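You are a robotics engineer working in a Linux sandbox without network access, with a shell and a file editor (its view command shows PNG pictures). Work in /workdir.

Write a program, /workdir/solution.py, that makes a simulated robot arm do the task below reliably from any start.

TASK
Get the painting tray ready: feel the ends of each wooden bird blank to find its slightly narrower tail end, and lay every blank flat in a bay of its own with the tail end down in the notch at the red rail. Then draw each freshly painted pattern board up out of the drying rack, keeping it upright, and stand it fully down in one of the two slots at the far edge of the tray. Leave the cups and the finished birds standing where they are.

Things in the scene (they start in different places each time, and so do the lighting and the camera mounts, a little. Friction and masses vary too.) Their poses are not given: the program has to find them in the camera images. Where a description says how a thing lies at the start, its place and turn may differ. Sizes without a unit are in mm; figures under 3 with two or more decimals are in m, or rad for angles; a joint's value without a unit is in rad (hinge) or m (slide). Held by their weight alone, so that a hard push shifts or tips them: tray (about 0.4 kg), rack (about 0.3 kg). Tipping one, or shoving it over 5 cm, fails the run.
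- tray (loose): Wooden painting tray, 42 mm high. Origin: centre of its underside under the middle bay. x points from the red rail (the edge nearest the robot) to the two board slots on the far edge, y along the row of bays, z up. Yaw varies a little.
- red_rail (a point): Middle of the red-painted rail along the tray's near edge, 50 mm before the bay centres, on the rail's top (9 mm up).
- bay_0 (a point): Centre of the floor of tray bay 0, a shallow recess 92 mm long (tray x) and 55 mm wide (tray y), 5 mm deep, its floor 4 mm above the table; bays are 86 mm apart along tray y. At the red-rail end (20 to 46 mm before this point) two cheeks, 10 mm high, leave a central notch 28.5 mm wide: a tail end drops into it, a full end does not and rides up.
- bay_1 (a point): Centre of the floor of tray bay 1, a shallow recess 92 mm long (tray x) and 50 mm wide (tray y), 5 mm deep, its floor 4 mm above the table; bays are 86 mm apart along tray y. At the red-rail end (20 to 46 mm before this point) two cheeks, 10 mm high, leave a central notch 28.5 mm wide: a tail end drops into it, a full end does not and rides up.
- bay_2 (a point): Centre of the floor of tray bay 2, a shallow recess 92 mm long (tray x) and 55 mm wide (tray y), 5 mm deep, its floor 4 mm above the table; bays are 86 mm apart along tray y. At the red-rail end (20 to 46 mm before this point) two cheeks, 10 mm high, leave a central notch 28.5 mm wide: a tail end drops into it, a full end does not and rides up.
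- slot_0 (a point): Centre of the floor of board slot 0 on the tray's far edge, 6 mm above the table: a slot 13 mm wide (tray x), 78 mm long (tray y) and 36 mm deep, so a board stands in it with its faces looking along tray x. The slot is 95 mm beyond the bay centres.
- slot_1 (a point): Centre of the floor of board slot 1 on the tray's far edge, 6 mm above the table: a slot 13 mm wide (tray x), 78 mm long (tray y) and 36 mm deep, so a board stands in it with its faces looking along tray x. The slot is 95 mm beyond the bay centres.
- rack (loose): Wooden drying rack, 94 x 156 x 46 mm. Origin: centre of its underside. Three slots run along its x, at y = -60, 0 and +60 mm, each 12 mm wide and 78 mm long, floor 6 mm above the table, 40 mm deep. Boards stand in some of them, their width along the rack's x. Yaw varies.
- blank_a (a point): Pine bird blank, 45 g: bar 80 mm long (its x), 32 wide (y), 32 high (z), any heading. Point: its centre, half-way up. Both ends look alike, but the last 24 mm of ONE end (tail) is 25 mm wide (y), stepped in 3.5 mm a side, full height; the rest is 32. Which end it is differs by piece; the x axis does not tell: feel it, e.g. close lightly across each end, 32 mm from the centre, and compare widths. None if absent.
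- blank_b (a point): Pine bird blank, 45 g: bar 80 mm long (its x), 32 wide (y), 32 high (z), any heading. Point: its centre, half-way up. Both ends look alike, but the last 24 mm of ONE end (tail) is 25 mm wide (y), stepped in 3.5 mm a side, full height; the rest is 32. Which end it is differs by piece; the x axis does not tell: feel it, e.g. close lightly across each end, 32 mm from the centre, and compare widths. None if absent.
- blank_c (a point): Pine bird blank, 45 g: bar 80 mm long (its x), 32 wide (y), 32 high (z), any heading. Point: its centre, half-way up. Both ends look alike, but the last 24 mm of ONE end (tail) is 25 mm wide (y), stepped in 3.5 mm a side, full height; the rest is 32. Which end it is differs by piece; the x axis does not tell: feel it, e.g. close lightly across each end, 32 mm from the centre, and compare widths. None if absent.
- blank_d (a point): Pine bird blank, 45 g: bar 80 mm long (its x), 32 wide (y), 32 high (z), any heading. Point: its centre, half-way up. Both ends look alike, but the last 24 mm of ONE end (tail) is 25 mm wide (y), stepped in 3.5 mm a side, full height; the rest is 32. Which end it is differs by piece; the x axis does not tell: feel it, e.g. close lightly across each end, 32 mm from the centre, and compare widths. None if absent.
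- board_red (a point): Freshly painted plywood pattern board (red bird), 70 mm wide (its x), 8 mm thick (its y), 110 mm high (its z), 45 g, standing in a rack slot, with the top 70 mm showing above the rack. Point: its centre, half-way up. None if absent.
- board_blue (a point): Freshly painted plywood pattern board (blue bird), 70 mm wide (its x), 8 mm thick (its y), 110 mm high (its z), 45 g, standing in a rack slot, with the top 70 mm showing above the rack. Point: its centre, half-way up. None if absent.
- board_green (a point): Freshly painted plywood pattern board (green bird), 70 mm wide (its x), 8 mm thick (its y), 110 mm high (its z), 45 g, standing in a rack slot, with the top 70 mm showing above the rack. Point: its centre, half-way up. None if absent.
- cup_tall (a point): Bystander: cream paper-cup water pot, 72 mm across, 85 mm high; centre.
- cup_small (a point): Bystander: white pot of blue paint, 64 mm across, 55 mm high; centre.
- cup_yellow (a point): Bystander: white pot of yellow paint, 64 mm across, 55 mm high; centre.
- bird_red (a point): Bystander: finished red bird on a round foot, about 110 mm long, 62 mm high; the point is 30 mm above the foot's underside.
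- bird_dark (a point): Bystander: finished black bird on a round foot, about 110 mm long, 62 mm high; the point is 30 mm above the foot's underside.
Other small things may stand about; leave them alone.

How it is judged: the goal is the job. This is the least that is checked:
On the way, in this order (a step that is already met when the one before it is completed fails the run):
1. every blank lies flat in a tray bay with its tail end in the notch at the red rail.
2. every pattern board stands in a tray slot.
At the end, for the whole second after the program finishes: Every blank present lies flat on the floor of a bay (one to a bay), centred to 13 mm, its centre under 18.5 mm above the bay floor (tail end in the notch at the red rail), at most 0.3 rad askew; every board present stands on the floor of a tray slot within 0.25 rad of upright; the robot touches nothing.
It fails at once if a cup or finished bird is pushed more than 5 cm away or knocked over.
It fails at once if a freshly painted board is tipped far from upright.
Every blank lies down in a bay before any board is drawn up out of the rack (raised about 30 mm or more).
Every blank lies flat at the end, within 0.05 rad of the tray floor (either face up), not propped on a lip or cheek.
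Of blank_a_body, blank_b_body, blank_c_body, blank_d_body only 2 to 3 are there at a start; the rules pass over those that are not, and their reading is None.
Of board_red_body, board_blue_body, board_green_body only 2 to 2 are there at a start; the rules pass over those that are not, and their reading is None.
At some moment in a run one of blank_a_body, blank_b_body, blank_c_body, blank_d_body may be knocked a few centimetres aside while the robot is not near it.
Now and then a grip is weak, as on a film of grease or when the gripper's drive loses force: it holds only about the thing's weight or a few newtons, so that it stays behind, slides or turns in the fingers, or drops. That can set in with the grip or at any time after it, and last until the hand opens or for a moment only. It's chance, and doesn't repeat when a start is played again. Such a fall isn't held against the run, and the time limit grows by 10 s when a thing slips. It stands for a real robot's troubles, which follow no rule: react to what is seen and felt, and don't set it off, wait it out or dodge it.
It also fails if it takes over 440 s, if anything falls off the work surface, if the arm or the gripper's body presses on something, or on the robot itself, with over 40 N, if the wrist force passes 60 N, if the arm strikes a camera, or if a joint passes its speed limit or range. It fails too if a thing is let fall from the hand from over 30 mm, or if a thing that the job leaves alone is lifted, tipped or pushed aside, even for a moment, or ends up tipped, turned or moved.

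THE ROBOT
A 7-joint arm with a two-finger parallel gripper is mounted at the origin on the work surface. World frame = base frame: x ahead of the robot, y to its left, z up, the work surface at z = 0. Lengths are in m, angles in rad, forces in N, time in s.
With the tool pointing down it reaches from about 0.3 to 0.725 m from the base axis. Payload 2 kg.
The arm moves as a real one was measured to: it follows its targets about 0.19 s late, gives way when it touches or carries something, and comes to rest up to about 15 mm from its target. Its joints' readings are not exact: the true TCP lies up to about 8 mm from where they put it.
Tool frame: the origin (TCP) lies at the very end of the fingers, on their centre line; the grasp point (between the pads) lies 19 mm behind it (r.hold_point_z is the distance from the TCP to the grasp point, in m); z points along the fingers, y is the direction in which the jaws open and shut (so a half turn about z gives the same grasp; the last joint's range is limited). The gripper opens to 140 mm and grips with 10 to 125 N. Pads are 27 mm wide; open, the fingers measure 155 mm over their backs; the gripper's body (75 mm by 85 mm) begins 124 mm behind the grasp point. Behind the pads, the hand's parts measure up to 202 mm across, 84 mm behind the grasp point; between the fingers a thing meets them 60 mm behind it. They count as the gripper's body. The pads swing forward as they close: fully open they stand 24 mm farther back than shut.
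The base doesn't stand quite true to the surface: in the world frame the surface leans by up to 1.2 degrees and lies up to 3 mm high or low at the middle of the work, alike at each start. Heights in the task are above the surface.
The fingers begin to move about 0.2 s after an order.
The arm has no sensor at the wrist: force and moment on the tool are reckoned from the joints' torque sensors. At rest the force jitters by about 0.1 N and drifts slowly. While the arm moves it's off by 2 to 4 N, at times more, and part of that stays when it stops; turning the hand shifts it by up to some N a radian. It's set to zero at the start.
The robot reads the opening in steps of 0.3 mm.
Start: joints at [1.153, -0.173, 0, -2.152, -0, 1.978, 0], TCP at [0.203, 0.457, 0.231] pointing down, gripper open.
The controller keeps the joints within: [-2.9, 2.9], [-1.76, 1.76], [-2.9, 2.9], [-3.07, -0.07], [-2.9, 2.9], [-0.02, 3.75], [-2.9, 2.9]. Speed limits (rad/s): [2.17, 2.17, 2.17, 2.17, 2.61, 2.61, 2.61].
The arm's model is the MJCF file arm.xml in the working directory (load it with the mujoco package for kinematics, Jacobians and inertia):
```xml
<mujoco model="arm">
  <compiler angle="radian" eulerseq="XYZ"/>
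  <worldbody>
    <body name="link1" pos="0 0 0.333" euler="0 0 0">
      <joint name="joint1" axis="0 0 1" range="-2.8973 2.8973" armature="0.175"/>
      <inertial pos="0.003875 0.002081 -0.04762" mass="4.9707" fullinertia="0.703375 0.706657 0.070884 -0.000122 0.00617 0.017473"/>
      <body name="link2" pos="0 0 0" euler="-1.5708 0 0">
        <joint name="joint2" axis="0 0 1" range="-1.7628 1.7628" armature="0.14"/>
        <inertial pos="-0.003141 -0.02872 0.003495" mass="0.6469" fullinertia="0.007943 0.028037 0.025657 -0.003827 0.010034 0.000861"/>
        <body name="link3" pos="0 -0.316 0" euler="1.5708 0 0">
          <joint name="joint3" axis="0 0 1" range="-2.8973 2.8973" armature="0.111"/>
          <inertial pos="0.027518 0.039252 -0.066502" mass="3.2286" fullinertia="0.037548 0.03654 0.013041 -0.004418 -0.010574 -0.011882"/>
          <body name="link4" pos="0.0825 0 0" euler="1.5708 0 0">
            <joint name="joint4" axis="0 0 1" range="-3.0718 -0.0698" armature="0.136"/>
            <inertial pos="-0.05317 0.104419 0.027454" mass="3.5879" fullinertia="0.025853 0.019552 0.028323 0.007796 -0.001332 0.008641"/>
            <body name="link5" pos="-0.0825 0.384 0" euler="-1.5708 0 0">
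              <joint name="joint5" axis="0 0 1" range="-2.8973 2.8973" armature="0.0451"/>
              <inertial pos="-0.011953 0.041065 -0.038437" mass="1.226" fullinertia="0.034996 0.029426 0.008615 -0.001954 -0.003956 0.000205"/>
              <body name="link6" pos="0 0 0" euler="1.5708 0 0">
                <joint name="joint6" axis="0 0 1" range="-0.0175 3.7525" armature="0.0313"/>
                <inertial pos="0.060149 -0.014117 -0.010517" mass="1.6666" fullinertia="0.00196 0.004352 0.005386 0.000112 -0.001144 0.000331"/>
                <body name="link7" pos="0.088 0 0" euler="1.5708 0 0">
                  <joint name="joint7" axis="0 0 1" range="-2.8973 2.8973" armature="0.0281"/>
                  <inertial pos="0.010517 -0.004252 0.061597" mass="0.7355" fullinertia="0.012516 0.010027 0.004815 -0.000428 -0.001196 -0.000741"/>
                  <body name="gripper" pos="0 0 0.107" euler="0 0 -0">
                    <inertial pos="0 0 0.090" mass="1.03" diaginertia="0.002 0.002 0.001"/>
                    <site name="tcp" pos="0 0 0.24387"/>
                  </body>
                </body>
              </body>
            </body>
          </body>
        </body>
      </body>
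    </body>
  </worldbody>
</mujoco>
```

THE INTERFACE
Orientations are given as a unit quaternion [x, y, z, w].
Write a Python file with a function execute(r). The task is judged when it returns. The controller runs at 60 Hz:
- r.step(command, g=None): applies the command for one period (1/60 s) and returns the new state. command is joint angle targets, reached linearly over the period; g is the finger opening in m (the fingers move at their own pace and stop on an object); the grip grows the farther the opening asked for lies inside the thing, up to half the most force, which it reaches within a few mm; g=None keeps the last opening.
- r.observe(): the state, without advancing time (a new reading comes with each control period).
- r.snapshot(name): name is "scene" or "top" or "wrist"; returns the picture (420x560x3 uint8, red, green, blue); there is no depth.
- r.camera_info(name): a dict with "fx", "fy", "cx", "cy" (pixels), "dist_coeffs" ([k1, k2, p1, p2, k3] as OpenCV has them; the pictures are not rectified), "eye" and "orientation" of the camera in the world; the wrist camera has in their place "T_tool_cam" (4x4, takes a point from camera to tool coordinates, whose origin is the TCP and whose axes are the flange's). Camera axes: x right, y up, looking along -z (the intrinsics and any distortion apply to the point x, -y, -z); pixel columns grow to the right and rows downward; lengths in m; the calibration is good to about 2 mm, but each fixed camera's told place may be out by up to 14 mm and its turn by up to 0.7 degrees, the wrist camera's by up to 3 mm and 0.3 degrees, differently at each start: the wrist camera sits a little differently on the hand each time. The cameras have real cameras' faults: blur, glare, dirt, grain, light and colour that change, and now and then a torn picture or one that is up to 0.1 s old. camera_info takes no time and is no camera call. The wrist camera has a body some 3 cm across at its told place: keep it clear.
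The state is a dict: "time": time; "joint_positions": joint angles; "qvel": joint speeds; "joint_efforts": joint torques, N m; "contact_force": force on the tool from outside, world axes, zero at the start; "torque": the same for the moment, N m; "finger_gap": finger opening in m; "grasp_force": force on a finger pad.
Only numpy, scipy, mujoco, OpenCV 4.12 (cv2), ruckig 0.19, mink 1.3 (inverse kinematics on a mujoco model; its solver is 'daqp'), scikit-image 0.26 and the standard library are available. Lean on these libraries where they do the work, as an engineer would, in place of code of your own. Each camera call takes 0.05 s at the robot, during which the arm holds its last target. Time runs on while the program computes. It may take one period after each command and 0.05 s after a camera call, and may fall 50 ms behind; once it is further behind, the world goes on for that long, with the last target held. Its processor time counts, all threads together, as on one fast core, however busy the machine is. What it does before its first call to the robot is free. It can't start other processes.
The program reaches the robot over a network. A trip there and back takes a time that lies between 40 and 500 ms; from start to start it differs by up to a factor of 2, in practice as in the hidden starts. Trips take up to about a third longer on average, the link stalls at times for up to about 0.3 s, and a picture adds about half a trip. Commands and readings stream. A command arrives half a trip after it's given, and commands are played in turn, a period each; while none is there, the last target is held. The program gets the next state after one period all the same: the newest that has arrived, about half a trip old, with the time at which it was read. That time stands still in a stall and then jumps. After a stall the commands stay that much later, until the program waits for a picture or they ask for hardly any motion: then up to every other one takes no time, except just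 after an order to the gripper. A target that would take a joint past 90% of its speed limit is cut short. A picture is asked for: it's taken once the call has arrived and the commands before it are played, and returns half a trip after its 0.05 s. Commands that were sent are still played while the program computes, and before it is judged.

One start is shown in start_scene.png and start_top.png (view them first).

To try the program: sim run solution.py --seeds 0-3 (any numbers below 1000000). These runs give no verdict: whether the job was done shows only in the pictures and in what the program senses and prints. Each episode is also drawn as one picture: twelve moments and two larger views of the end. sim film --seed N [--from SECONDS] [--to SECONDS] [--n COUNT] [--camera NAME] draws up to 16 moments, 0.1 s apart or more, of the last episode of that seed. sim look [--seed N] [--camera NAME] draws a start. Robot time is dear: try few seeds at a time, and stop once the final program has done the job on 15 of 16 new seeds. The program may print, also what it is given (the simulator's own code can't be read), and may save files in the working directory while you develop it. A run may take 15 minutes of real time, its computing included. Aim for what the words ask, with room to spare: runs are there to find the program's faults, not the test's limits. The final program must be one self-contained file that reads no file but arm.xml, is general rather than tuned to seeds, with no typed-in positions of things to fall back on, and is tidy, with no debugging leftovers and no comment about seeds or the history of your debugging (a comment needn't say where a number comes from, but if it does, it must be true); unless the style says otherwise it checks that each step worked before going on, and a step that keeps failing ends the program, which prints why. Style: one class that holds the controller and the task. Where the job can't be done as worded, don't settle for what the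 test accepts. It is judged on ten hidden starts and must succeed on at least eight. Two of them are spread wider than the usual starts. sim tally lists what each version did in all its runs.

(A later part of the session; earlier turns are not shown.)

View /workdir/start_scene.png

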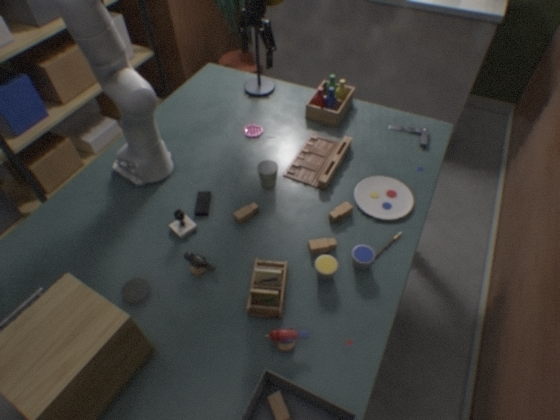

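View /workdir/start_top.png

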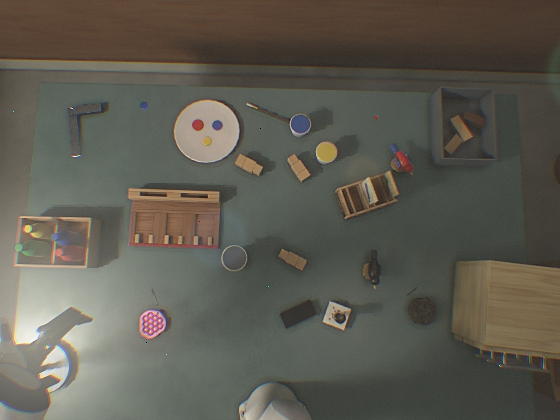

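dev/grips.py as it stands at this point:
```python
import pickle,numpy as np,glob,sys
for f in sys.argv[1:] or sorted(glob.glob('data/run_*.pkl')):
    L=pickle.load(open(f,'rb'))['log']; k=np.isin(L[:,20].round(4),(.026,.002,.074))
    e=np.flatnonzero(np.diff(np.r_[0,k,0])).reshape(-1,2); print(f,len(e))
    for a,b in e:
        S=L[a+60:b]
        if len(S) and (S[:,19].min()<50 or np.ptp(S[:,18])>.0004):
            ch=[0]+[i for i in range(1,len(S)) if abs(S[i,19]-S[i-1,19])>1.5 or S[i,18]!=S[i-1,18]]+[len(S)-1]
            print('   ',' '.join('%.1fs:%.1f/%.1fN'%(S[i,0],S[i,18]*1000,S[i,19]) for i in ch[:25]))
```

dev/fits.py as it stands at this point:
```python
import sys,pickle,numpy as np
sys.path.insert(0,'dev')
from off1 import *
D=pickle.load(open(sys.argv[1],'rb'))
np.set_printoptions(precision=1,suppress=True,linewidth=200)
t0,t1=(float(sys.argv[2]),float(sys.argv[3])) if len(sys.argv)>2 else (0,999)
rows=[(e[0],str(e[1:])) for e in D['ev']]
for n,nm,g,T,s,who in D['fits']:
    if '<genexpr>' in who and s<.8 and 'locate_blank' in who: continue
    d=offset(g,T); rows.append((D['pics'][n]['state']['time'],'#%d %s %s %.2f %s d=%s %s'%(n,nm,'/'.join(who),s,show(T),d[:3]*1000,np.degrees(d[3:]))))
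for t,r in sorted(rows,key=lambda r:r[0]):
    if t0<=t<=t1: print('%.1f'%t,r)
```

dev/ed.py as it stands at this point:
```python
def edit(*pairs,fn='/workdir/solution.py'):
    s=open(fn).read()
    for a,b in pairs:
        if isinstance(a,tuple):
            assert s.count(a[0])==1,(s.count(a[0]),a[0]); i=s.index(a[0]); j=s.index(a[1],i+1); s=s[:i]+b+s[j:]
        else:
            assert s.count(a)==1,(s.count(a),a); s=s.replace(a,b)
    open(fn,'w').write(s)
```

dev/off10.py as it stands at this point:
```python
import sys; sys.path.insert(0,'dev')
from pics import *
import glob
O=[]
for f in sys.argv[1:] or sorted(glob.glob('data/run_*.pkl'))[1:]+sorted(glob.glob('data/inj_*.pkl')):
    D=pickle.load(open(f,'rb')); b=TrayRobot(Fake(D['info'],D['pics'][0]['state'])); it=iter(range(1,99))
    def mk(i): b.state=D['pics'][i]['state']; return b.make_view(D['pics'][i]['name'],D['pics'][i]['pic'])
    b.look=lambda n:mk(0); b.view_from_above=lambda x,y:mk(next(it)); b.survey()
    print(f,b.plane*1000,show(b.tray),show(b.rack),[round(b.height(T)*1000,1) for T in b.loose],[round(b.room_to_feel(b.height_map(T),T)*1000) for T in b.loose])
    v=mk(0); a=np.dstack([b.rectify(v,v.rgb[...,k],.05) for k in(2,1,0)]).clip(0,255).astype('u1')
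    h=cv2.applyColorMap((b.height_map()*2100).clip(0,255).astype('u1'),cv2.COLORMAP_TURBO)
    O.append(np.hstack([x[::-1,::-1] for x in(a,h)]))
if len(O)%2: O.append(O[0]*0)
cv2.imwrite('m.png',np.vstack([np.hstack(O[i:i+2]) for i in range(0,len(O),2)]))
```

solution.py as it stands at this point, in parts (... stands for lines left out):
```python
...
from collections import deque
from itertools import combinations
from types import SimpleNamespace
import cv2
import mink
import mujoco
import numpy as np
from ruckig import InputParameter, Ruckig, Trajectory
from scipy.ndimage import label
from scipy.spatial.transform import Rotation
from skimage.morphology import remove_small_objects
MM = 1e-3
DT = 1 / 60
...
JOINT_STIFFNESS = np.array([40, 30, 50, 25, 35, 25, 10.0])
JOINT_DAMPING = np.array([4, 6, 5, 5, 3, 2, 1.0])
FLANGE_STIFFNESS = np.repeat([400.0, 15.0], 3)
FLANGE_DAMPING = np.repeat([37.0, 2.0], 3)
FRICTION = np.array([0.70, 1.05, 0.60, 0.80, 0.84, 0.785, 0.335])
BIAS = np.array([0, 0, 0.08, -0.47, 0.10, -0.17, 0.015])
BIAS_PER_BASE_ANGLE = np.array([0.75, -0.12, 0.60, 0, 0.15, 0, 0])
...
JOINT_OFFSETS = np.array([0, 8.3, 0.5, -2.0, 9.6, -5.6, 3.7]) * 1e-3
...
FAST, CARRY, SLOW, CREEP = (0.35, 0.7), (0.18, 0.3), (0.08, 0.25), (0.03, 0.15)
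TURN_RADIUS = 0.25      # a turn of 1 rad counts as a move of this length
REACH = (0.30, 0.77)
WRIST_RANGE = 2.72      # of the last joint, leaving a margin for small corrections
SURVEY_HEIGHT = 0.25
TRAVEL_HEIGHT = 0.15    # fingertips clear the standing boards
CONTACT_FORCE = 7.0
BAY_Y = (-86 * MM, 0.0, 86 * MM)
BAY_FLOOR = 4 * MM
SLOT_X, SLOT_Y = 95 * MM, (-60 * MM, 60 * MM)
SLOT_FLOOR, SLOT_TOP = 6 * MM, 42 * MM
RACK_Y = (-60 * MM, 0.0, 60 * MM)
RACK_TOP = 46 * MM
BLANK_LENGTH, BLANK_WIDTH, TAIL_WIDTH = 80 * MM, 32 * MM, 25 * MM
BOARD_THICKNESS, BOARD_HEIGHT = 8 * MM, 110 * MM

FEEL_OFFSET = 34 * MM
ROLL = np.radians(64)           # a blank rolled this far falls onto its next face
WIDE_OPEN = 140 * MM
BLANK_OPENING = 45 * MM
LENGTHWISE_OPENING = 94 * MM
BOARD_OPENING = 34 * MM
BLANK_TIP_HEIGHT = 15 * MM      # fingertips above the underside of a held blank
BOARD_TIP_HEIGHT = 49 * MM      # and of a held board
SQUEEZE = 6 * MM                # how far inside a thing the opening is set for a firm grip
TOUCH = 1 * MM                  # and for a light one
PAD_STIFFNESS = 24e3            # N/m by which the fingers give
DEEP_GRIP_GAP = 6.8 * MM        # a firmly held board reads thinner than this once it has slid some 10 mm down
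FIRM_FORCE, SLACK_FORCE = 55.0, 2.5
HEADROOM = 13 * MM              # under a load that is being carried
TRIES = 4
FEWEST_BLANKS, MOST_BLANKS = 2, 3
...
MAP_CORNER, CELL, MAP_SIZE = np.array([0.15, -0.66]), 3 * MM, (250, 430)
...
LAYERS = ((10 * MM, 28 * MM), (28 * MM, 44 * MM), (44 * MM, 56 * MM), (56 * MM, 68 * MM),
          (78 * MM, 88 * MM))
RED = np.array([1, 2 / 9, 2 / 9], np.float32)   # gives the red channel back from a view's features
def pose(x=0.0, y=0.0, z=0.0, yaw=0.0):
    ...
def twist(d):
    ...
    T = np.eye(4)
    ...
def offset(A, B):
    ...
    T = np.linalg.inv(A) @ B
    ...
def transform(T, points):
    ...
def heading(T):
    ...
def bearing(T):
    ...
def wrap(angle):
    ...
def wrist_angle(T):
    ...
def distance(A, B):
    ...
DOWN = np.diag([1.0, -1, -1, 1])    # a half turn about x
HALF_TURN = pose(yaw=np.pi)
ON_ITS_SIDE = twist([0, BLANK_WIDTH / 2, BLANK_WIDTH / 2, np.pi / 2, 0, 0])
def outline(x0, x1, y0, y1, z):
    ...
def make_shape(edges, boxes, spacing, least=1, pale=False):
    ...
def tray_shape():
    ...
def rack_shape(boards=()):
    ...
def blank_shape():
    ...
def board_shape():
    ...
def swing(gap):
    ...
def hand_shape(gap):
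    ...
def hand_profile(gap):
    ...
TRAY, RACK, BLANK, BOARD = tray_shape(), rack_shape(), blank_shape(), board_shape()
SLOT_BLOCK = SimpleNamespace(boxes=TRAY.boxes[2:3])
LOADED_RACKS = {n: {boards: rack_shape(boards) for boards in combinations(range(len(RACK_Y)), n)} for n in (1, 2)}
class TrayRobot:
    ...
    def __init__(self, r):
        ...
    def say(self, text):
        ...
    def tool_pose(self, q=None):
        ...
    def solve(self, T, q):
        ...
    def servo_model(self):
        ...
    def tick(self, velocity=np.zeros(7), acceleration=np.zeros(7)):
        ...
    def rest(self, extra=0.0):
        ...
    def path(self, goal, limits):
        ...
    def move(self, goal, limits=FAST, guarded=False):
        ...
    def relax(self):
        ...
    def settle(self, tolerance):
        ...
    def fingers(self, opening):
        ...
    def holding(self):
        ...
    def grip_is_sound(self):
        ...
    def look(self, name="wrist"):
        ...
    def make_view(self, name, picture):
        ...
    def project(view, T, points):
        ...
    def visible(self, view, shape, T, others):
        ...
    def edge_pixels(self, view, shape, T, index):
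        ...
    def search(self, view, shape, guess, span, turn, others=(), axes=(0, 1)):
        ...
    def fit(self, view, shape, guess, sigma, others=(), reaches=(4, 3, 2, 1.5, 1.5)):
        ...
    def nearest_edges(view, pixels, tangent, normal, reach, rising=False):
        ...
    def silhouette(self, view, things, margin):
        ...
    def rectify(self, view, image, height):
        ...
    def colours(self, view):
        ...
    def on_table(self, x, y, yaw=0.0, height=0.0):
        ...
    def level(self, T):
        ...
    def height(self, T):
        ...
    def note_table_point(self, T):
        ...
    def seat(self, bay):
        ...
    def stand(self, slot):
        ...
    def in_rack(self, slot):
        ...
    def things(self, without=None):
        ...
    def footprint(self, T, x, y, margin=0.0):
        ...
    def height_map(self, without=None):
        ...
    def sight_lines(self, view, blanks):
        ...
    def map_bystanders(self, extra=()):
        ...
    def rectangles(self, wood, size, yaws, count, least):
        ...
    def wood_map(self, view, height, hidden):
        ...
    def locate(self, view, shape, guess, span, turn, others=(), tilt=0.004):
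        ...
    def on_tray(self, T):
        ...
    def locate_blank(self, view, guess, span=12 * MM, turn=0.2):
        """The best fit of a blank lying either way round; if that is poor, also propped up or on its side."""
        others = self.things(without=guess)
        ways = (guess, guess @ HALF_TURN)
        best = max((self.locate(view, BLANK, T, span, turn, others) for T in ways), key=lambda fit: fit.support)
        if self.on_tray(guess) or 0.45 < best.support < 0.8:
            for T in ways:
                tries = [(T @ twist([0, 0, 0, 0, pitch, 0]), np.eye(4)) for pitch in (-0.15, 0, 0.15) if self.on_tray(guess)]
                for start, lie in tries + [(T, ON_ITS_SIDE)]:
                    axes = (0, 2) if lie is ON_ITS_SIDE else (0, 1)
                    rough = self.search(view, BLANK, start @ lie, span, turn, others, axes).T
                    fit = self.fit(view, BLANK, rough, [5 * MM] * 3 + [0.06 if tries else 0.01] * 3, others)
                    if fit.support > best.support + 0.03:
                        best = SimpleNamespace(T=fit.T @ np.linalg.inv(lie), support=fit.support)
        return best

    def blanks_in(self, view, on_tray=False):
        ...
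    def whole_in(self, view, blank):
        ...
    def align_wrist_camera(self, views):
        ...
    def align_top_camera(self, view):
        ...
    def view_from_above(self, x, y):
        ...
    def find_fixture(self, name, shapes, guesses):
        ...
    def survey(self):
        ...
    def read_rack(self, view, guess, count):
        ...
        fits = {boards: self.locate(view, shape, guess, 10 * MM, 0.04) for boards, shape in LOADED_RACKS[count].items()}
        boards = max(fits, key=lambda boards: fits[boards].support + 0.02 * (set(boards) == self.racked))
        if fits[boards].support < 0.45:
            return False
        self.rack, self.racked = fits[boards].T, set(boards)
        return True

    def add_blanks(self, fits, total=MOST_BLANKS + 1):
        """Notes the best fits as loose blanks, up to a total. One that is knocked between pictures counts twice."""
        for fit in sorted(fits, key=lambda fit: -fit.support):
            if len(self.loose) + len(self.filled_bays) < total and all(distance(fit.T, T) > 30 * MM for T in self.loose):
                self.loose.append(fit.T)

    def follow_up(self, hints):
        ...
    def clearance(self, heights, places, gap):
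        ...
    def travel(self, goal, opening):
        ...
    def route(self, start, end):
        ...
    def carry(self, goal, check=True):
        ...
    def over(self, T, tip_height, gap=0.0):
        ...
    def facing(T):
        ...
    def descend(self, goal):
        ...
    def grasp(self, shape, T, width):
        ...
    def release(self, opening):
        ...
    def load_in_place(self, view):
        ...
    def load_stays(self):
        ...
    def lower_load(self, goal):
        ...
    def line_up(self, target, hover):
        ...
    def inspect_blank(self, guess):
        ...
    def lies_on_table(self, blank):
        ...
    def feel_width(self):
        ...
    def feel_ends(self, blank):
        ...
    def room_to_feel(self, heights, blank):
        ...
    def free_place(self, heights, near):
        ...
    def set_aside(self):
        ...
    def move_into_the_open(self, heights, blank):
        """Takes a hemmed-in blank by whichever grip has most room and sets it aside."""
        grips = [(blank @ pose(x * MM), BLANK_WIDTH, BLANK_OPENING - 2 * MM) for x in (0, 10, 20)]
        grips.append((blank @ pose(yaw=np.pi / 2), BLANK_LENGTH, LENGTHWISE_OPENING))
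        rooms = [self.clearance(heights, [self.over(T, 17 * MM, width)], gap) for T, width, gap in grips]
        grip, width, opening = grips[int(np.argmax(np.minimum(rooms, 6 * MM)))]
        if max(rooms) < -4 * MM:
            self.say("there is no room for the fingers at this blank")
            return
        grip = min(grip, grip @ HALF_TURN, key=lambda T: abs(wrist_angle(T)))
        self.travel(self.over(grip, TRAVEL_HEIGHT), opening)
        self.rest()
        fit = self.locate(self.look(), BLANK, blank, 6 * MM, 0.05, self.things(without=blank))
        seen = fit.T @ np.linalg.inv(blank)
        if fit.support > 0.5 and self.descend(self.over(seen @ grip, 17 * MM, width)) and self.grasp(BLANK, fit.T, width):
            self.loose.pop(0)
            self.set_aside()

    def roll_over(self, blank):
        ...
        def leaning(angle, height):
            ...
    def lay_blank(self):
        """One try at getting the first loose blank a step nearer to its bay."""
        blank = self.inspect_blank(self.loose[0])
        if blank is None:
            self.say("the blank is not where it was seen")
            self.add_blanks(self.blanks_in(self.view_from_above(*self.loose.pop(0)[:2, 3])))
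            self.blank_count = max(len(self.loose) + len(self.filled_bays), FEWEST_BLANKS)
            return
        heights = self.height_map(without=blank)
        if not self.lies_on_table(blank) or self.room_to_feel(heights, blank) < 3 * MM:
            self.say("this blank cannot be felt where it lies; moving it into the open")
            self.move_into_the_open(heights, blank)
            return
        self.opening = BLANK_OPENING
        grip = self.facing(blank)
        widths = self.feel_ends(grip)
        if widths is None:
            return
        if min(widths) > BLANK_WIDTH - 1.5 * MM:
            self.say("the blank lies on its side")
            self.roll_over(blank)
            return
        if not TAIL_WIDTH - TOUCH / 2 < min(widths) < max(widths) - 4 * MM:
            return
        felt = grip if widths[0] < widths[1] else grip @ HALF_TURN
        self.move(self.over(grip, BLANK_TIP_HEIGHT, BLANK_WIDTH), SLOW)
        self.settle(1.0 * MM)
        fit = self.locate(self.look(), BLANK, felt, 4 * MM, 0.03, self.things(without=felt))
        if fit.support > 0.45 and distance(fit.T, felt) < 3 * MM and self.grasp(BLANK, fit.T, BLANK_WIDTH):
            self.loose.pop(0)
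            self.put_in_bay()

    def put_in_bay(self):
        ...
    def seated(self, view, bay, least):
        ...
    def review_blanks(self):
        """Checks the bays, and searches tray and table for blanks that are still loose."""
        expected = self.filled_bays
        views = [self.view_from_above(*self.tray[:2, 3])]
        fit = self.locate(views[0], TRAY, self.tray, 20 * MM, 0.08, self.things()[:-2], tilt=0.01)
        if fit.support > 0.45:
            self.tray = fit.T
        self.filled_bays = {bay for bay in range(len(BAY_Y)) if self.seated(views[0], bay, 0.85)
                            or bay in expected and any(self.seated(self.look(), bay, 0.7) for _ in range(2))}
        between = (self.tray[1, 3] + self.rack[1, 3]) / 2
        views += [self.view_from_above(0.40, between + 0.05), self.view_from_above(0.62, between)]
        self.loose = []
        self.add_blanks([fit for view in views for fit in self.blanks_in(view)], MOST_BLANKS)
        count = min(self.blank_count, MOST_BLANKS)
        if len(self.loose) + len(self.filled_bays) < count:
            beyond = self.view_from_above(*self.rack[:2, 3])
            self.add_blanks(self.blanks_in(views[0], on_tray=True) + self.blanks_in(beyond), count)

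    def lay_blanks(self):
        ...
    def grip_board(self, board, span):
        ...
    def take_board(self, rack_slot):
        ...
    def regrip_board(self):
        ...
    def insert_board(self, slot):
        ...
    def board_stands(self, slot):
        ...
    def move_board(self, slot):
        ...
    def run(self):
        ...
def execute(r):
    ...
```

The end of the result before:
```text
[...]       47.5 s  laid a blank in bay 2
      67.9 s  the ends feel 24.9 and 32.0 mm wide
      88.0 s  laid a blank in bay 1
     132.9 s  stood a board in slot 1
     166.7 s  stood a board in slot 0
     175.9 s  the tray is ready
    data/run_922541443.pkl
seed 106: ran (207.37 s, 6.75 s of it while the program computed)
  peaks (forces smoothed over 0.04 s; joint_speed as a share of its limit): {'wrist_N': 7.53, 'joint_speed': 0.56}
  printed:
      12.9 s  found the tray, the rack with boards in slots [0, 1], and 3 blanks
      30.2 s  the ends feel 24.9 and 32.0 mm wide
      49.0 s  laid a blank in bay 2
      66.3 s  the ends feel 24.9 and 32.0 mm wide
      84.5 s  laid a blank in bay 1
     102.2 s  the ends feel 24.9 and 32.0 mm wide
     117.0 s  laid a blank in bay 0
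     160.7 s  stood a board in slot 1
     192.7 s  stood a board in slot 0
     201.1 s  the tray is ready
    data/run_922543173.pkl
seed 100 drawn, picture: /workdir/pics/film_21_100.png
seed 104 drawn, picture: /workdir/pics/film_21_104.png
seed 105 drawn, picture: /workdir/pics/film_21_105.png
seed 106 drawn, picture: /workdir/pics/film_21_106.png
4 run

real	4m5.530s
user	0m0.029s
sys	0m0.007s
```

```bash
cd /workdir && cat > dev/diff.py <<'E'
import sys,pickle,cv2,numpy as np
O=[]
for f in sys.argv[1:]:
    P=pickle.load(open(f,'rb'))['pics']; a,b=(P[i]['pic'][30:330,100:500,::-1].astype('f4') for i in(0,-1))
    g=np.median(a,(0,1))/np.median(b,(0,1)); d=np.clip(128+2*(b*g-a),0,255)
    O.append(cv2.resize(np.hstack([a,b,d]).astype('u1'),None,fx=1.4,fy=1.4))
cv2.imwrite('m.png',np.vstack(O))
E
F="data/run_922542606.pkl data/run_922544029.pkl data/run_922541443.pkl data/run_922543173.pkl"; python dev/diff.py $F; python dev/grips.py $F data/run_922499917.pkl data/run_922511343.pkl data/run_922499789.pkl; for f in $F; do python dev/fits.py $f | grep -E "lower|board_stands|grip_board" | cut -c1-170; echo; done
```

View /workdir/m.png

```text
data/run_922542606.pkl 5
data/run_922544029.pkl 6
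data/run_922541443.pkl 4
    144.2s:7.2/60.8N 152.8s:7.2/62.5N 152.8s:7.4/42.5N 152.9s:7.7/24.3N 152.9s:7.7/18.6N 152.9s:8.0/10.4N 152.9s:8.0/5.8N 152.9s:8.0/4.1N 153.0s:7.2/63.5N 162.9s:7.2/63.3N
data/run_922543173.pkl 5
    171.0s:8.0/10.0N 189.3s:8.0/10.0N
data/run_922499917.pkl 5
data/run_922511343.pkl 7
    83.2s:30.5/33.5N 88.0s:30.7/29.6N 89.6s:30.7/29.7N
data/run_922499789.pkl 5
51.0 ('lower', array([ 0.8, -0.3,  3.8,  1.5,  2.1,  0.2]))
88.0 ('lower', array([ 0.6, -0.3,  3.7,  0.8,  2.9,  0.1]))
122.4 ('lower', array([ 0.3, -0.1,  3.4,  0.9,  2.1,  0.8]))
141.8 #24 BOARD move_board/take_board/grip_board 0.87 [ 552.  -230.6    0.3   34.4   -0.1    0.4] d=[-0.2 -0.5  0.2] [ 0.  -0.   0.2]
158.0 ('lower', array([ 0.3,  0.5,  1.1, -1.1,  2. ,  0.9]))
161.8 #26 BOARD run/move_board/board_stands 0.97 [626.5 230.5  10.2  81.   -0.8   0.5] d=[-1.1  0.   3.1] [-0.3  0.  -0.9]
171.9 #28 BOARD move_board/take_board/grip_board 0.82 [ 618.2 -330.6   -1.6   34.1   -0.1    0.5] d=[-0.8 -0.2  0.9] [ 0.  -0.  -0.2]
193.4 ('lower', array([-0.2, -0.4,  1.1,  0.8, -1. , -0.7]))
197.2 #31 BOARD run/move_board/board_stands 0.89 [609.4 109.2   7.9 -99.2   0.3   0.5] d=[-1.1 -0.8  3.7] [-0.7 -0.4 -1.1]

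50.8 ('lower', array([-0.3,  0.2,  2.2, -1.9, -2.5,  0.4]))
73.9 ('lower', array([ 0.7, -0.7,  4.6,  2.9,  2.3, -0.3]))
102.1 ('lower', array([ 0.1, -0.5,  4.2,  2.6,  1.8,  0.7]))
133.7 ('lower', array([ 0.6, -0.6,  2.5,  1.3,  1.3,  0.3]))
153.4 #27 BOARD move_board/take_board/grip_board 0.85 [ 524.1 -349.    -1.1   -6.6   -0.5    0.7] d=[ 0.9 -0.3 -2.2] [ 0.1  0.  -0.1]
173.3 ('lower', array([ 0.3,  0.3,  1.4, -1.3,  2.4,  0.7]))
176.7 #30 BOARD run/move_board/board_stands 0.88 [597.5 278.5  12.   81.7  -1.1   0.6] d=[-2.  -0.4  4.3] [-0.6 -0.1 -1.9]
186.1 #32 BOARD move_board/take_board/grip_board 0.83 [ 513.9 -408.4   -3.1   -6.5   -0.5    0.6] d=[ 0.2 -0.4 -1.8] [-0.   0.  -0.1]
204.2 ('lower', array([-0.3, -0.8,  0.7,  2.3, -0.6,  1. ]))
207.5 #34 BOARD run/move_board/board_stands 0.98 [583.9 158.6   2.6 -97.6   0.1   0.6] d=[ 0.5 -0.3 -1.6] [-0.4 -0.  -1.2]

46.6 ('lower', array([ 0.4,  0.2,  1.9,  0.5,  2.1, -0.3]))
87.0 ('lower', array([ 0.8, -0. ,  3.2,  0.4,  2.5,  0.4]))
108.4 #19 BOARD move_board/take_board/grip_board 0.81 [ 383.2 -252.8   -0.7   17.    -0.3    0.6] d=[ 0.3  0.1 -1.1] [0.2 0.  0. ]
129.2 ('lower', array([ 0.6,  0.8, -0.9, -2.3,  1.2,  0.2]))
132.9 #21 BOARD run/move_board/board_stands 0.95 [650.1 257.7  11.1  89.4  -0.9   0.6] d=[-1.1 -1.1  4.7] [-0.5 -0.1 -1. ]
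143.1 #23 BOARD move_board/take_board/grip_board 0.83 [ 399.2 -310.7   -2.1   16.8   -0.3    0.6] d=[ 0.3  0.2 -0.8] [ 0.1  0.  -0.2]
162.9 ('lower', array([-0.5, -2.6, -3.5,  6.3, -2.5,  0.8]))
166.7 #25 BOARD run/move_board/board_stands 0.84 [650.8 134.    5.2 -89.7   0.    0.6] d=[ 0.4 -0.3  0.8] [-0.2  0.  -0.1]

48.1 ('lower', array([ 0.7, -0.3,  2.8,  1.2,  1.3,  0.3]))
83.7 ('lower', array([-0. , -0.1,  2.3,  0.3,  1.4, -0.7]))
116.2 ('lower', array([ 0.7, -0.2,  2.2,  0.5,  3.1,  0.3]))
135.9 #23 BOARD move_board/take_board/grip_board 0.83 [ 546.5 -302.8   -2.2   18.6   -0.5    0.4] d=[ 0.  -0.1 -0.1] [-0.2  0.  -0.3]
157.3 ('lower', array([ 0.1,  0.1,  1.5, -2.1,  0.8,  0.7]))
160.7 #25 BOARD run/move_board/board_stands 0.94 [647.3 197.5  14.9  87.7  -1.    0.8] d=[-1.  -0.7  9.4] [-0.6 -0.4 -1.5]
169.9 #27 BOARD move_board/take_board/grip_board 0.75 [ 567.2 -359.1   -1.4   18.9   -0.4    0.5] d=[-0.   0.4 -1. ] [0.1 0.  0.1]
189.3 ('lower', array([ 0.2,  0.8,  4. , -0.1,  0. ,  0.4]))
192.7 #29 BOARD run/move_board/board_stands 0.72 [655.7  75.7   4.  -90.9  -1.1   0.8] d=[ 0.4  2.9 -0.6] [ 0.8 -0.   0.1]
```

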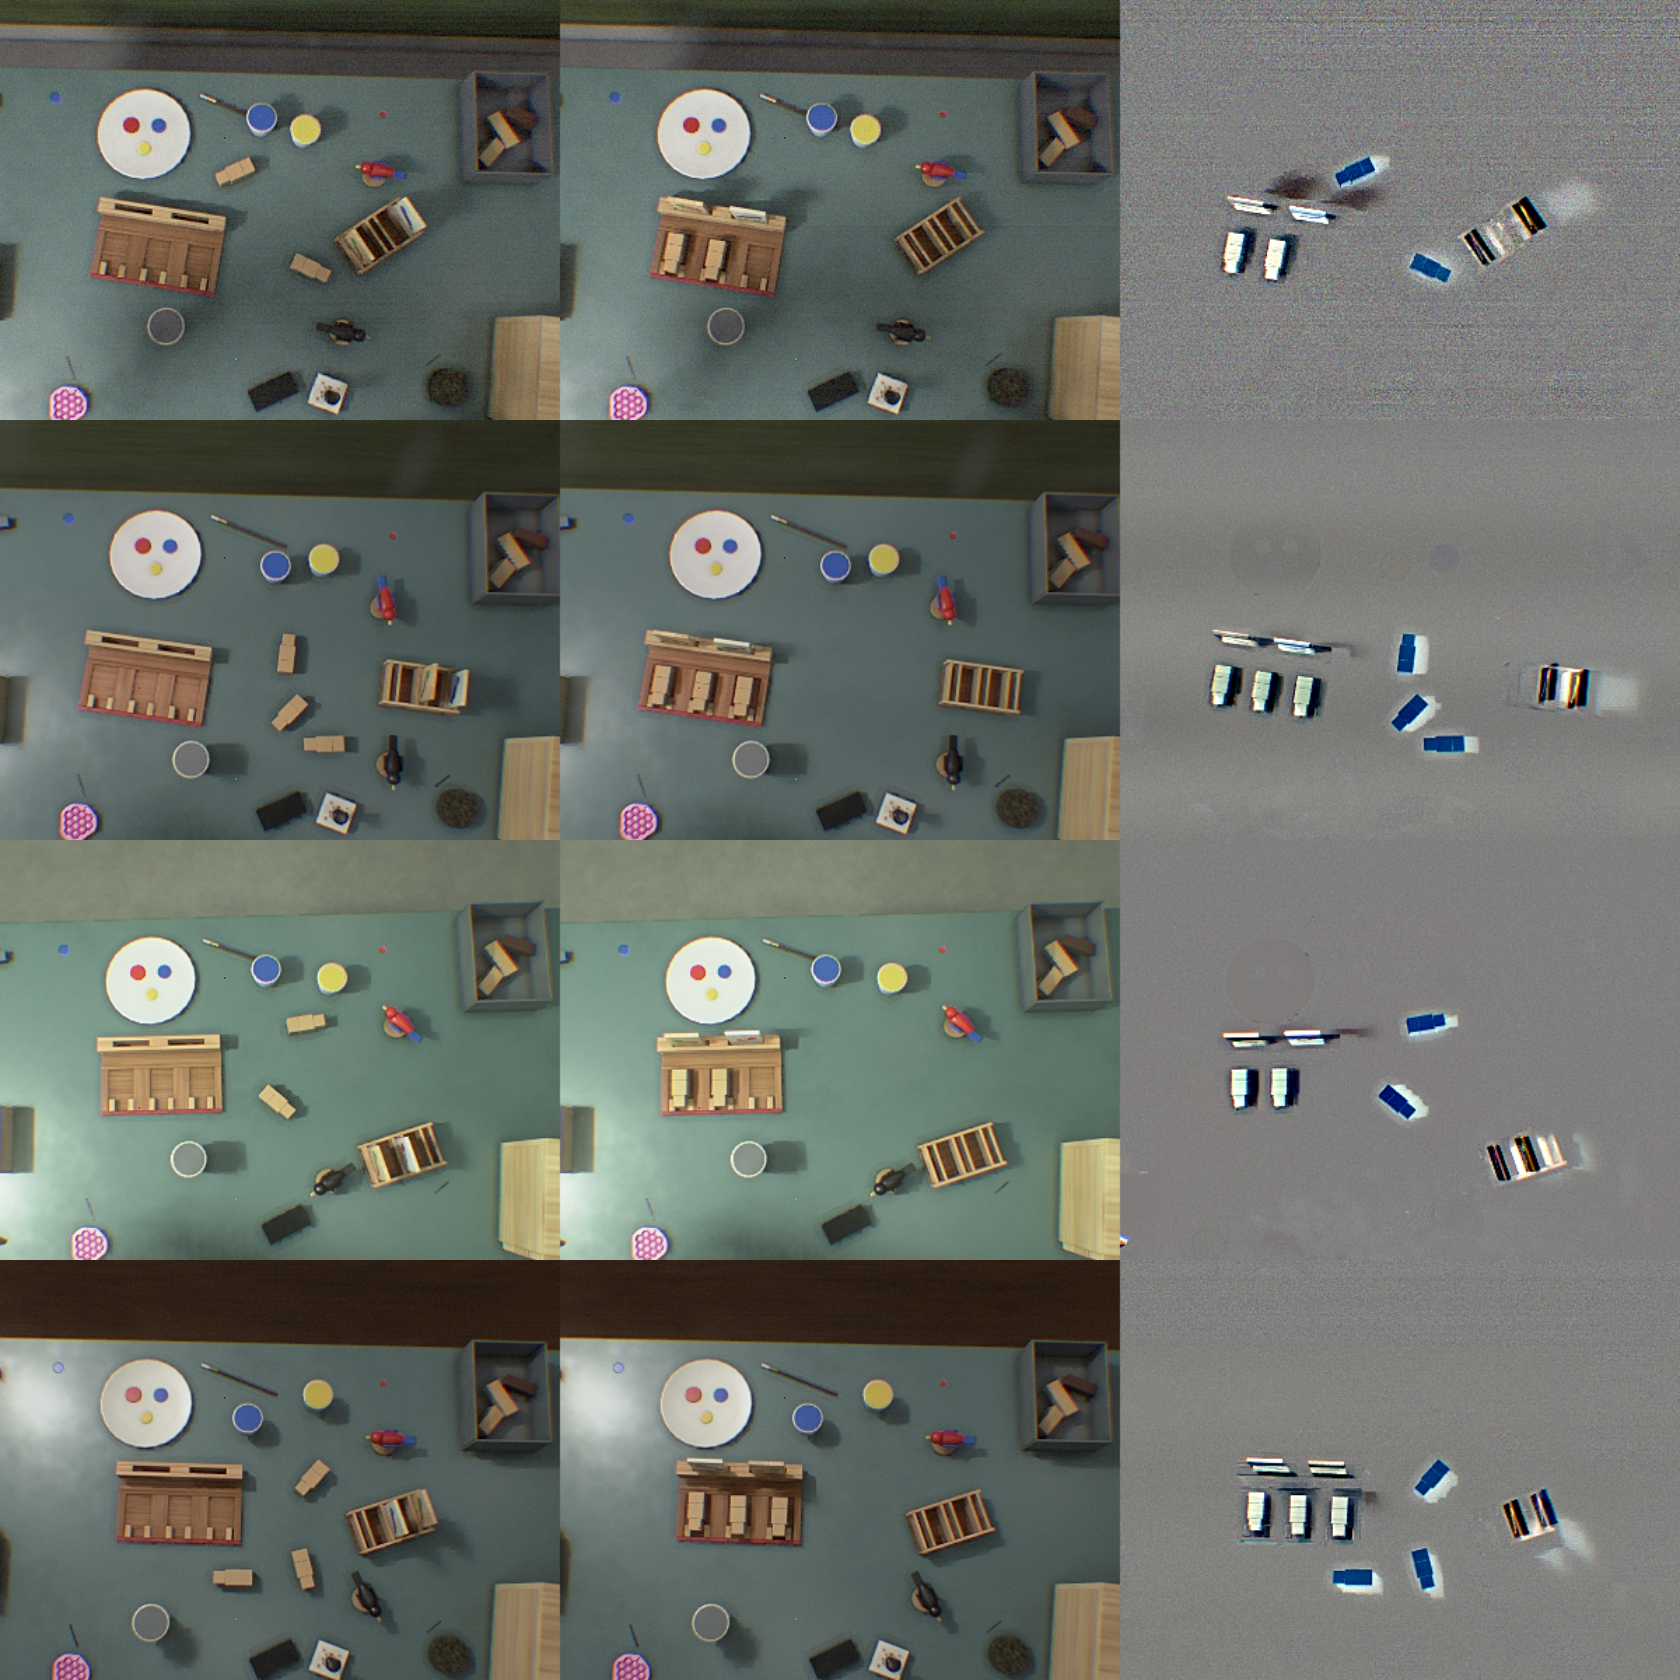

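```bash
cd /workdir && python - <<'E'
import ast,re,collections
s=open('solution.py').read(); t=ast.parse(s)
names=set()
for n in ast.walk(t):
    if isinstance(n,(ast.FunctionDef,ast.ClassDef)): names.add(n.name)
    if isinstance(n,ast.Name) and isinstance(n.ctx,ast.Store): names.add(n.id)
    if isinstance(n,ast.Attribute) and isinstance(n.ctx,ast.Store): names.add(n.attr)
    if isinstance(n,ast.alias): names.add(n.asname or n.name)
    if isinstance(n,ast.arg): names.add(n.arg)
print([n for n in names if len(re.findall(r'\b'+n+r'\b',s))<2])
for i,l in enumerate(s.split('\n'),1):
    if len(l)>120: print(i,len(l),l)
E
grep -n -i -E "seed|debug|todo|open\(" solution.py
```

```text
['max_jerk', 'current_position', 'max_velocity', 'max_acceleration', '__init__', 'BOARD_HEIGHT', 'execute', 'target_position']
394 121         """Whether the fingers feel their load as they should. The nearer its tips a pad is loaded, the more it gives."""
413 121         maps = cv2.initUndistortRectifyMap(K, np.array(info["dist_coeffs"]), None, K, picture.shape[1::-1], cv2.CV_32FC1)
518 127         return s[pick[1]] + np.clip((left - right)[pick] / (8 * bend), -0.25, 0.25), np.clip((peaks[pick] - 0.02) / 0.06, 0, 1)
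637 122             scores.append(cv2.filter2D(wood, -1, inner / inner.sum() - ring / ring.sum(), borderType=cv2.BORDER_CONSTANT))
667 125                 tries = [(T @ twist([0, 0, 0, 0, pitch, 0]), np.eye(4)) for pitch in (-0.15, 0, 0.15) if self.on_tray(guess)]
699 122         fits = [self.fit(view, view.hand, view.tool, [3 * MM] * 3 + [0] * 3, reaches=(6, 4, 3, 2, 1.5)) for view in views]
767 123         self.sightings = [self.sight_lines(view, self.loose + [fit.T for fit in fits]) for view, fits in zip(views, found)]
784 121             if len(self.loose) + len(self.filled_bays) < total and all(distance(fit.T, T) > 30 * MM for T in self.loose):
803 121                 room = np.min(np.linalg.norm(np.maximum(beyond, 0), axis=1) + np.minimum(beyond.max(1), 0), initial=room)
835 123             needs = needed[tuple(np.clip(((points - MAP_CORNER) / CELL).round().astype(int), 0, np.array(MAP_SIZE) - 1).T)]
1008 124         cost = np.linalg.norm(self.cells - near[:2, 3], axis=2) - 20 * np.minimum(np.minimum(room, room_high - 0.03), 0.075)
1016 123         places = [spot @ pose(yaw=heading(here @ self.held.T) + turn) for turn in sorted(np.arange(-3, 3.1, 0.5), key=abs)]
1044 122         if fit.support > 0.5 and self.descend(self.over(seen @ grip, 17 * MM, width)) and self.grasp(BLANK, fit.T, width):
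1054 127         grip = min((self.level(blank) @ pose(yaw=turn) for turn in (-np.pi / 2, np.pi / 2)), key=lambda T: abs(wrist_angle(T)))
1030:    def move_into_the_open(self, heights, blank):
1052:            self.move_into_the_open(self.height_map(without=blank), blank)
1079:            self.move_into_the_open(heights, blank)
```

```bash
cd /workdir && cat > /tmp/e.py <<'E'
import sys; sys.path.insert(0,'dev')
from ed import edit
edit(
("BOARD_THICKNESS, BOARD_HEIGHT = 8 * MM, 110 * MM","BOARD_THICKNESS = 8 * MM"),
('"""Whether the fingers feel their load as they should. The nearer its tips a pad is loaded, the more it gives."""','"""Whether the fingers feel their load as they should. A pad gives more when it is loaded near its tip."""'),
('''        maps = cv2.initUndistortRectifyMap(K, np.array(info["dist_coeffs"]), None, K, picture.shape[1::-1], cv2.CV_32FC1)
''','''        size = picture.shape[1::-1]
        maps = cv2.initUndistortRectifyMap(K, np.array(info["dist_coeffs"]), None, K, size, cv2.CV_32FC1)
'''),
('''        return s[pick[1]] + np.clip((left - right)[pick] / (8 * bend), -0.25, 0.25), np.clip((peaks[pick] - 0.02) / 0.06, 0, 1)
''','''        gaps = s[pick[1]] + np.clip((left - right)[pick] / (8 * bend), -0.25, 0.25)
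        return gaps, np.clip((peaks[pick] - 0.02) / 0.06, 0, 1)
'''),
('''            scores.append(cv2.filter2D(wood, -1, inner / inner.sum() - ring / ring.sum(), borderType=cv2.BORDER_CONSTANT))
''','''            kernel = inner / inner.sum() - ring / ring.sum()
            scores.append(cv2.filter2D(wood, -1, kernel, borderType=cv2.BORDER_CONSTANT))
'''),
('''            for T in ways:
                tries = [(T @ twist([0, 0, 0, 0, pitch, 0]), np.eye(4)) for pitch in (-0.15, 0, 0.15) if self.on_tray(guess)]
''','''            pitches = (-0.15, 0, 0.15) if self.on_tray(guess) else ()
            for T in ways:
                tries = [(T @ twist([0, 0, 0, 0, pitch, 0]), np.eye(4)) for pitch in pitches]
'''),
('''        fits = [self.fit(view, view.hand, view.tool, [3 * MM] * 3 + [0] * 3, reaches=(6, 4, 3, 2, 1.5)) for view in views]
''','''        sigma = [3 * MM] * 3 + [0] * 3
        fits = [self.fit(view, view.hand, view.tool, sigma, reaches=(6, 4, 3, 2, 1.5)) for view in views]
'''),
('''[fit.T for fit in fits]) for view, fits in zip(views, found)]''','''[fit.T for fit in fits])
                          for view, fits in zip(views, found)]'''),
('''            if len(self.loose) + len(self.filled_bays) < total and all(distance(fit.T, T) > 30 * MM for T in self.loose):
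''','''            if self.blanks_known() < total and all(distance(fit.T, T) > 30 * MM for T in self.loose):
'''),
("    def add_blanks(","    def blanks_known(self):\n        return len(self.loose) + len(self.filled_bays)\n\n    def add_blanks("),
("        if len(self.loose) + len(self.filled_bays) < count:","        if self.blanks_known() < count:"),
('''            self.add_blanks(self.blanks_in(self.view_from_above(*self.loose.pop(0)[:2, 3])))
            self.blank_count = max(len(self.loose) + len(self.filled_bays), FEWEST_BLANKS)
''','''            gone = self.loose.pop(0)
            self.add_blanks(self.blanks_in(self.view_from_above(*gone[:2, 3])))
            if not self.on_tray(gone):      # it may have been counted twice
                self.blank_count = max(self.blanks_known(), self.blank_count - 1, FEWEST_BLANKS)
'''),
('''                room = np.min(np.linalg.norm(np.maximum(beyond, 0), axis=1) + np.minimum(beyond.max(1), 0), initial=room)
''','''                gaps = np.linalg.norm(np.maximum(beyond, 0), axis=1) + np.minimum(beyond.max(1), 0)
                room = np.min(gaps, initial=room)
'''),
('''            needs = needed[tuple(np.clip(((points - MAP_CORNER) / CELL).round().astype(int), 0, np.array(MAP_SIZE) - 1).T)]
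''','''            cells = np.clip(((points - MAP_CORNER) / CELL).round().astype(int), 0, np.array(MAP_SIZE) - 1)
            needs = needed[tuple(cells.T)]
'''),
('''        cost = np.linalg.norm(self.cells - near[:2, 3], axis=2) - 20 * np.minimum(np.minimum(room, room_high - 0.03), 0.075)
''','''        room = np.minimum(room, room_high - 0.03)
        cost = np.linalg.norm(self.cells - near[:2, 3], axis=2) - 20 * np.minimum(room, 0.075)
'''),
('''        places = [spot @ pose(yaw=heading(here @ self.held.T) + turn) for turn in sorted(np.arange(-3, 3.1, 0.5), key=abs)]
''','''        turns = sorted(np.arange(-3, 3.1, 0.5), key=abs)
        places = [spot @ pose(yaw=heading(here @ self.held.T) + turn) for turn in turns]
'''),
('''        seen = fit.T @ np.linalg.inv(blank)
        if fit.support > 0.5 and self.descend(self.over(seen @ grip, 17 * MM, width)) and self.grasp(BLANK, fit.T, width):
''','''        goal = self.over(fit.T @ np.linalg.inv(blank) @ grip, 17 * MM, width)
        if fit.support > 0.5 and self.descend(goal) and self.grasp(BLANK, fit.T, width):
'''),
('''        grip = min((self.level(blank) @ pose(yaw=turn) for turn in (-np.pi / 2, np.pi / 2)), key=lambda T: abs(wrist_angle(T)))
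''','''        grip = self.level(blank) @ pose(yaw=np.pi / 2)
        grip = min(grip, grip @ HALF_TURN, key=lambda T: abs(wrist_angle(T)))
'''),
)
E
python /tmp/e.py; awk 'length>120' solution.py; python dev/off10.py data/run_922492589.pkl data/run_922511343.pkl | cut -c1-80; md5sum solution.py; time sim run solution.py --seeds 200-203
```

```text
  13.6 s  found the tray, the rack with boards in slots [0, 2], and 3 blanks
data/run_922492589.pkl [-4.05  2.2   9.07] [524.48 183.89  -0.34  -8.02  -0.32  
  14.8 s  found the tray, the rack with boards in slots [0, 2], and 4 blanks
data/run_922511343.pkl [-4.81  2.57 10.76] [477.72 321.43   0.64  -3.38  -0.26  
770cb752aa38dc863c107a99aa8bb9de  solution.py
seed 200: ran (212.97 s, 6.19 s of it while the program computed)
  peaks (forces smoothed over 0.04 s; joint_speed as a share of its limit): {'wrist_N': 5.67, 'joint_speed': 0.53}
  printed:
      12.6 s  found the tray, the rack with boards in slots [0, 1], and 3 blanks
      31.1 s  the ends feel 32.0 and 24.9 mm wide
      54.3 s  laid a blank in bay 2
      73.6 s  the ends feel 24.9 and 32.0 mm wide
      88.8 s  laid a blank in bay 1
     107.2 s  the ends feel 24.9 and 32.0 mm wide
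     124.1 s  laid a blank in bay 0
     165.7 s  stood a board in slot 1
     201.9 s  stood a board in slot 0
     210.9 s  the tray is ready
seed 201: ran (203.81 s, 7.82 s of it while the program computed)
  peaks (forces smoothed over 0.04 s; joint_speed as a share of its limit): {'wrist_N': 8.55, 'joint_speed': 0.55}
  printed:
      11.9 s  found the tray, the rack with boards in slots [0, 2], and 3 blanks
      28.8 s  the ends feel 24.9 and 32.0 mm wide
      45.9 s  laid a blank in bay 2
      50.6 s  this blank cannot be felt where it lies; moving it into the open
      85.1 s  the ends feel 24.9 and 32.0 mm wide
     107.1 s  laid a blank in bay 1
     114.1 s  the blank is not where it was seen
     159.2 s  stood a board in slot 1
     193.4 s  stood a board in slot 0
     201.6 s  the tray is ready
seed 202: ran (192.94 s, 7.3 s of it while the program computed)
  peaks (forces smoothed over 0.04 s; joint_speed as a share of its limit): {'wrist_N': 6.34, 'joint_speed': 0.75}
  printed:
      12.0 s  found the tray, the rack with boards in slots [0, 1], and 3 blanks
      30.2 s  the ends feel 24.9 and 32.0 mm wide
      48.6 s  laid a blank in bay 2
      66.4 s  the ends feel 24.9 and 32.0 mm wide
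      81.1 s  laid a blank in bay 1
      97.2 s  the ends feel 24.9 and 32.0 mm wide
     112.6 s  laid a blank in bay 0
     153.2 s  stood a board in slot 1
     182.4 s  stood a board in slot 0
     190.7 s  the tray is ready
seed 203: ran (205.2 s, 6.69 s of it while the program computed)
  peaks (forces smoothed over 0.04 s; joint_speed as a share of its limit): {'wrist_N': 8.76, 'joint_speed': 0.64}
  printed:
      11.9 s  found the tray, the rack with boards in slots [0, 1], and 3 blanks
      29.3 s  the ends feel 24.9 and 32.0 mm wide
      47.2 s  laid a blank in bay 2
      71.1 s  the ends feel 24.9 and 32.0 mm wide
      85.4 s  laid a blank in bay 1
     102.8 s  the ends feel 24.9 and 32.0 mm wide
     123.4 s  laid a blank in bay 0
     163.6 s  stood a board in slot 1
     194.6 s  stood a board in slot 0
     203.1 s  the tray is ready
seed 200 drawn, picture: /workdir/pics/film_25_200.png
seed 201 drawn, picture: /workdir/pics/film_25_201.png
seed 202 drawn, picture: /workdir/pics/film_25_202.png
seed 203 drawn, picture: /workdir/pics/film_25_203.png
4 run

real	3m56.095s
user	0m0.029s
sys	0m0.001s
```

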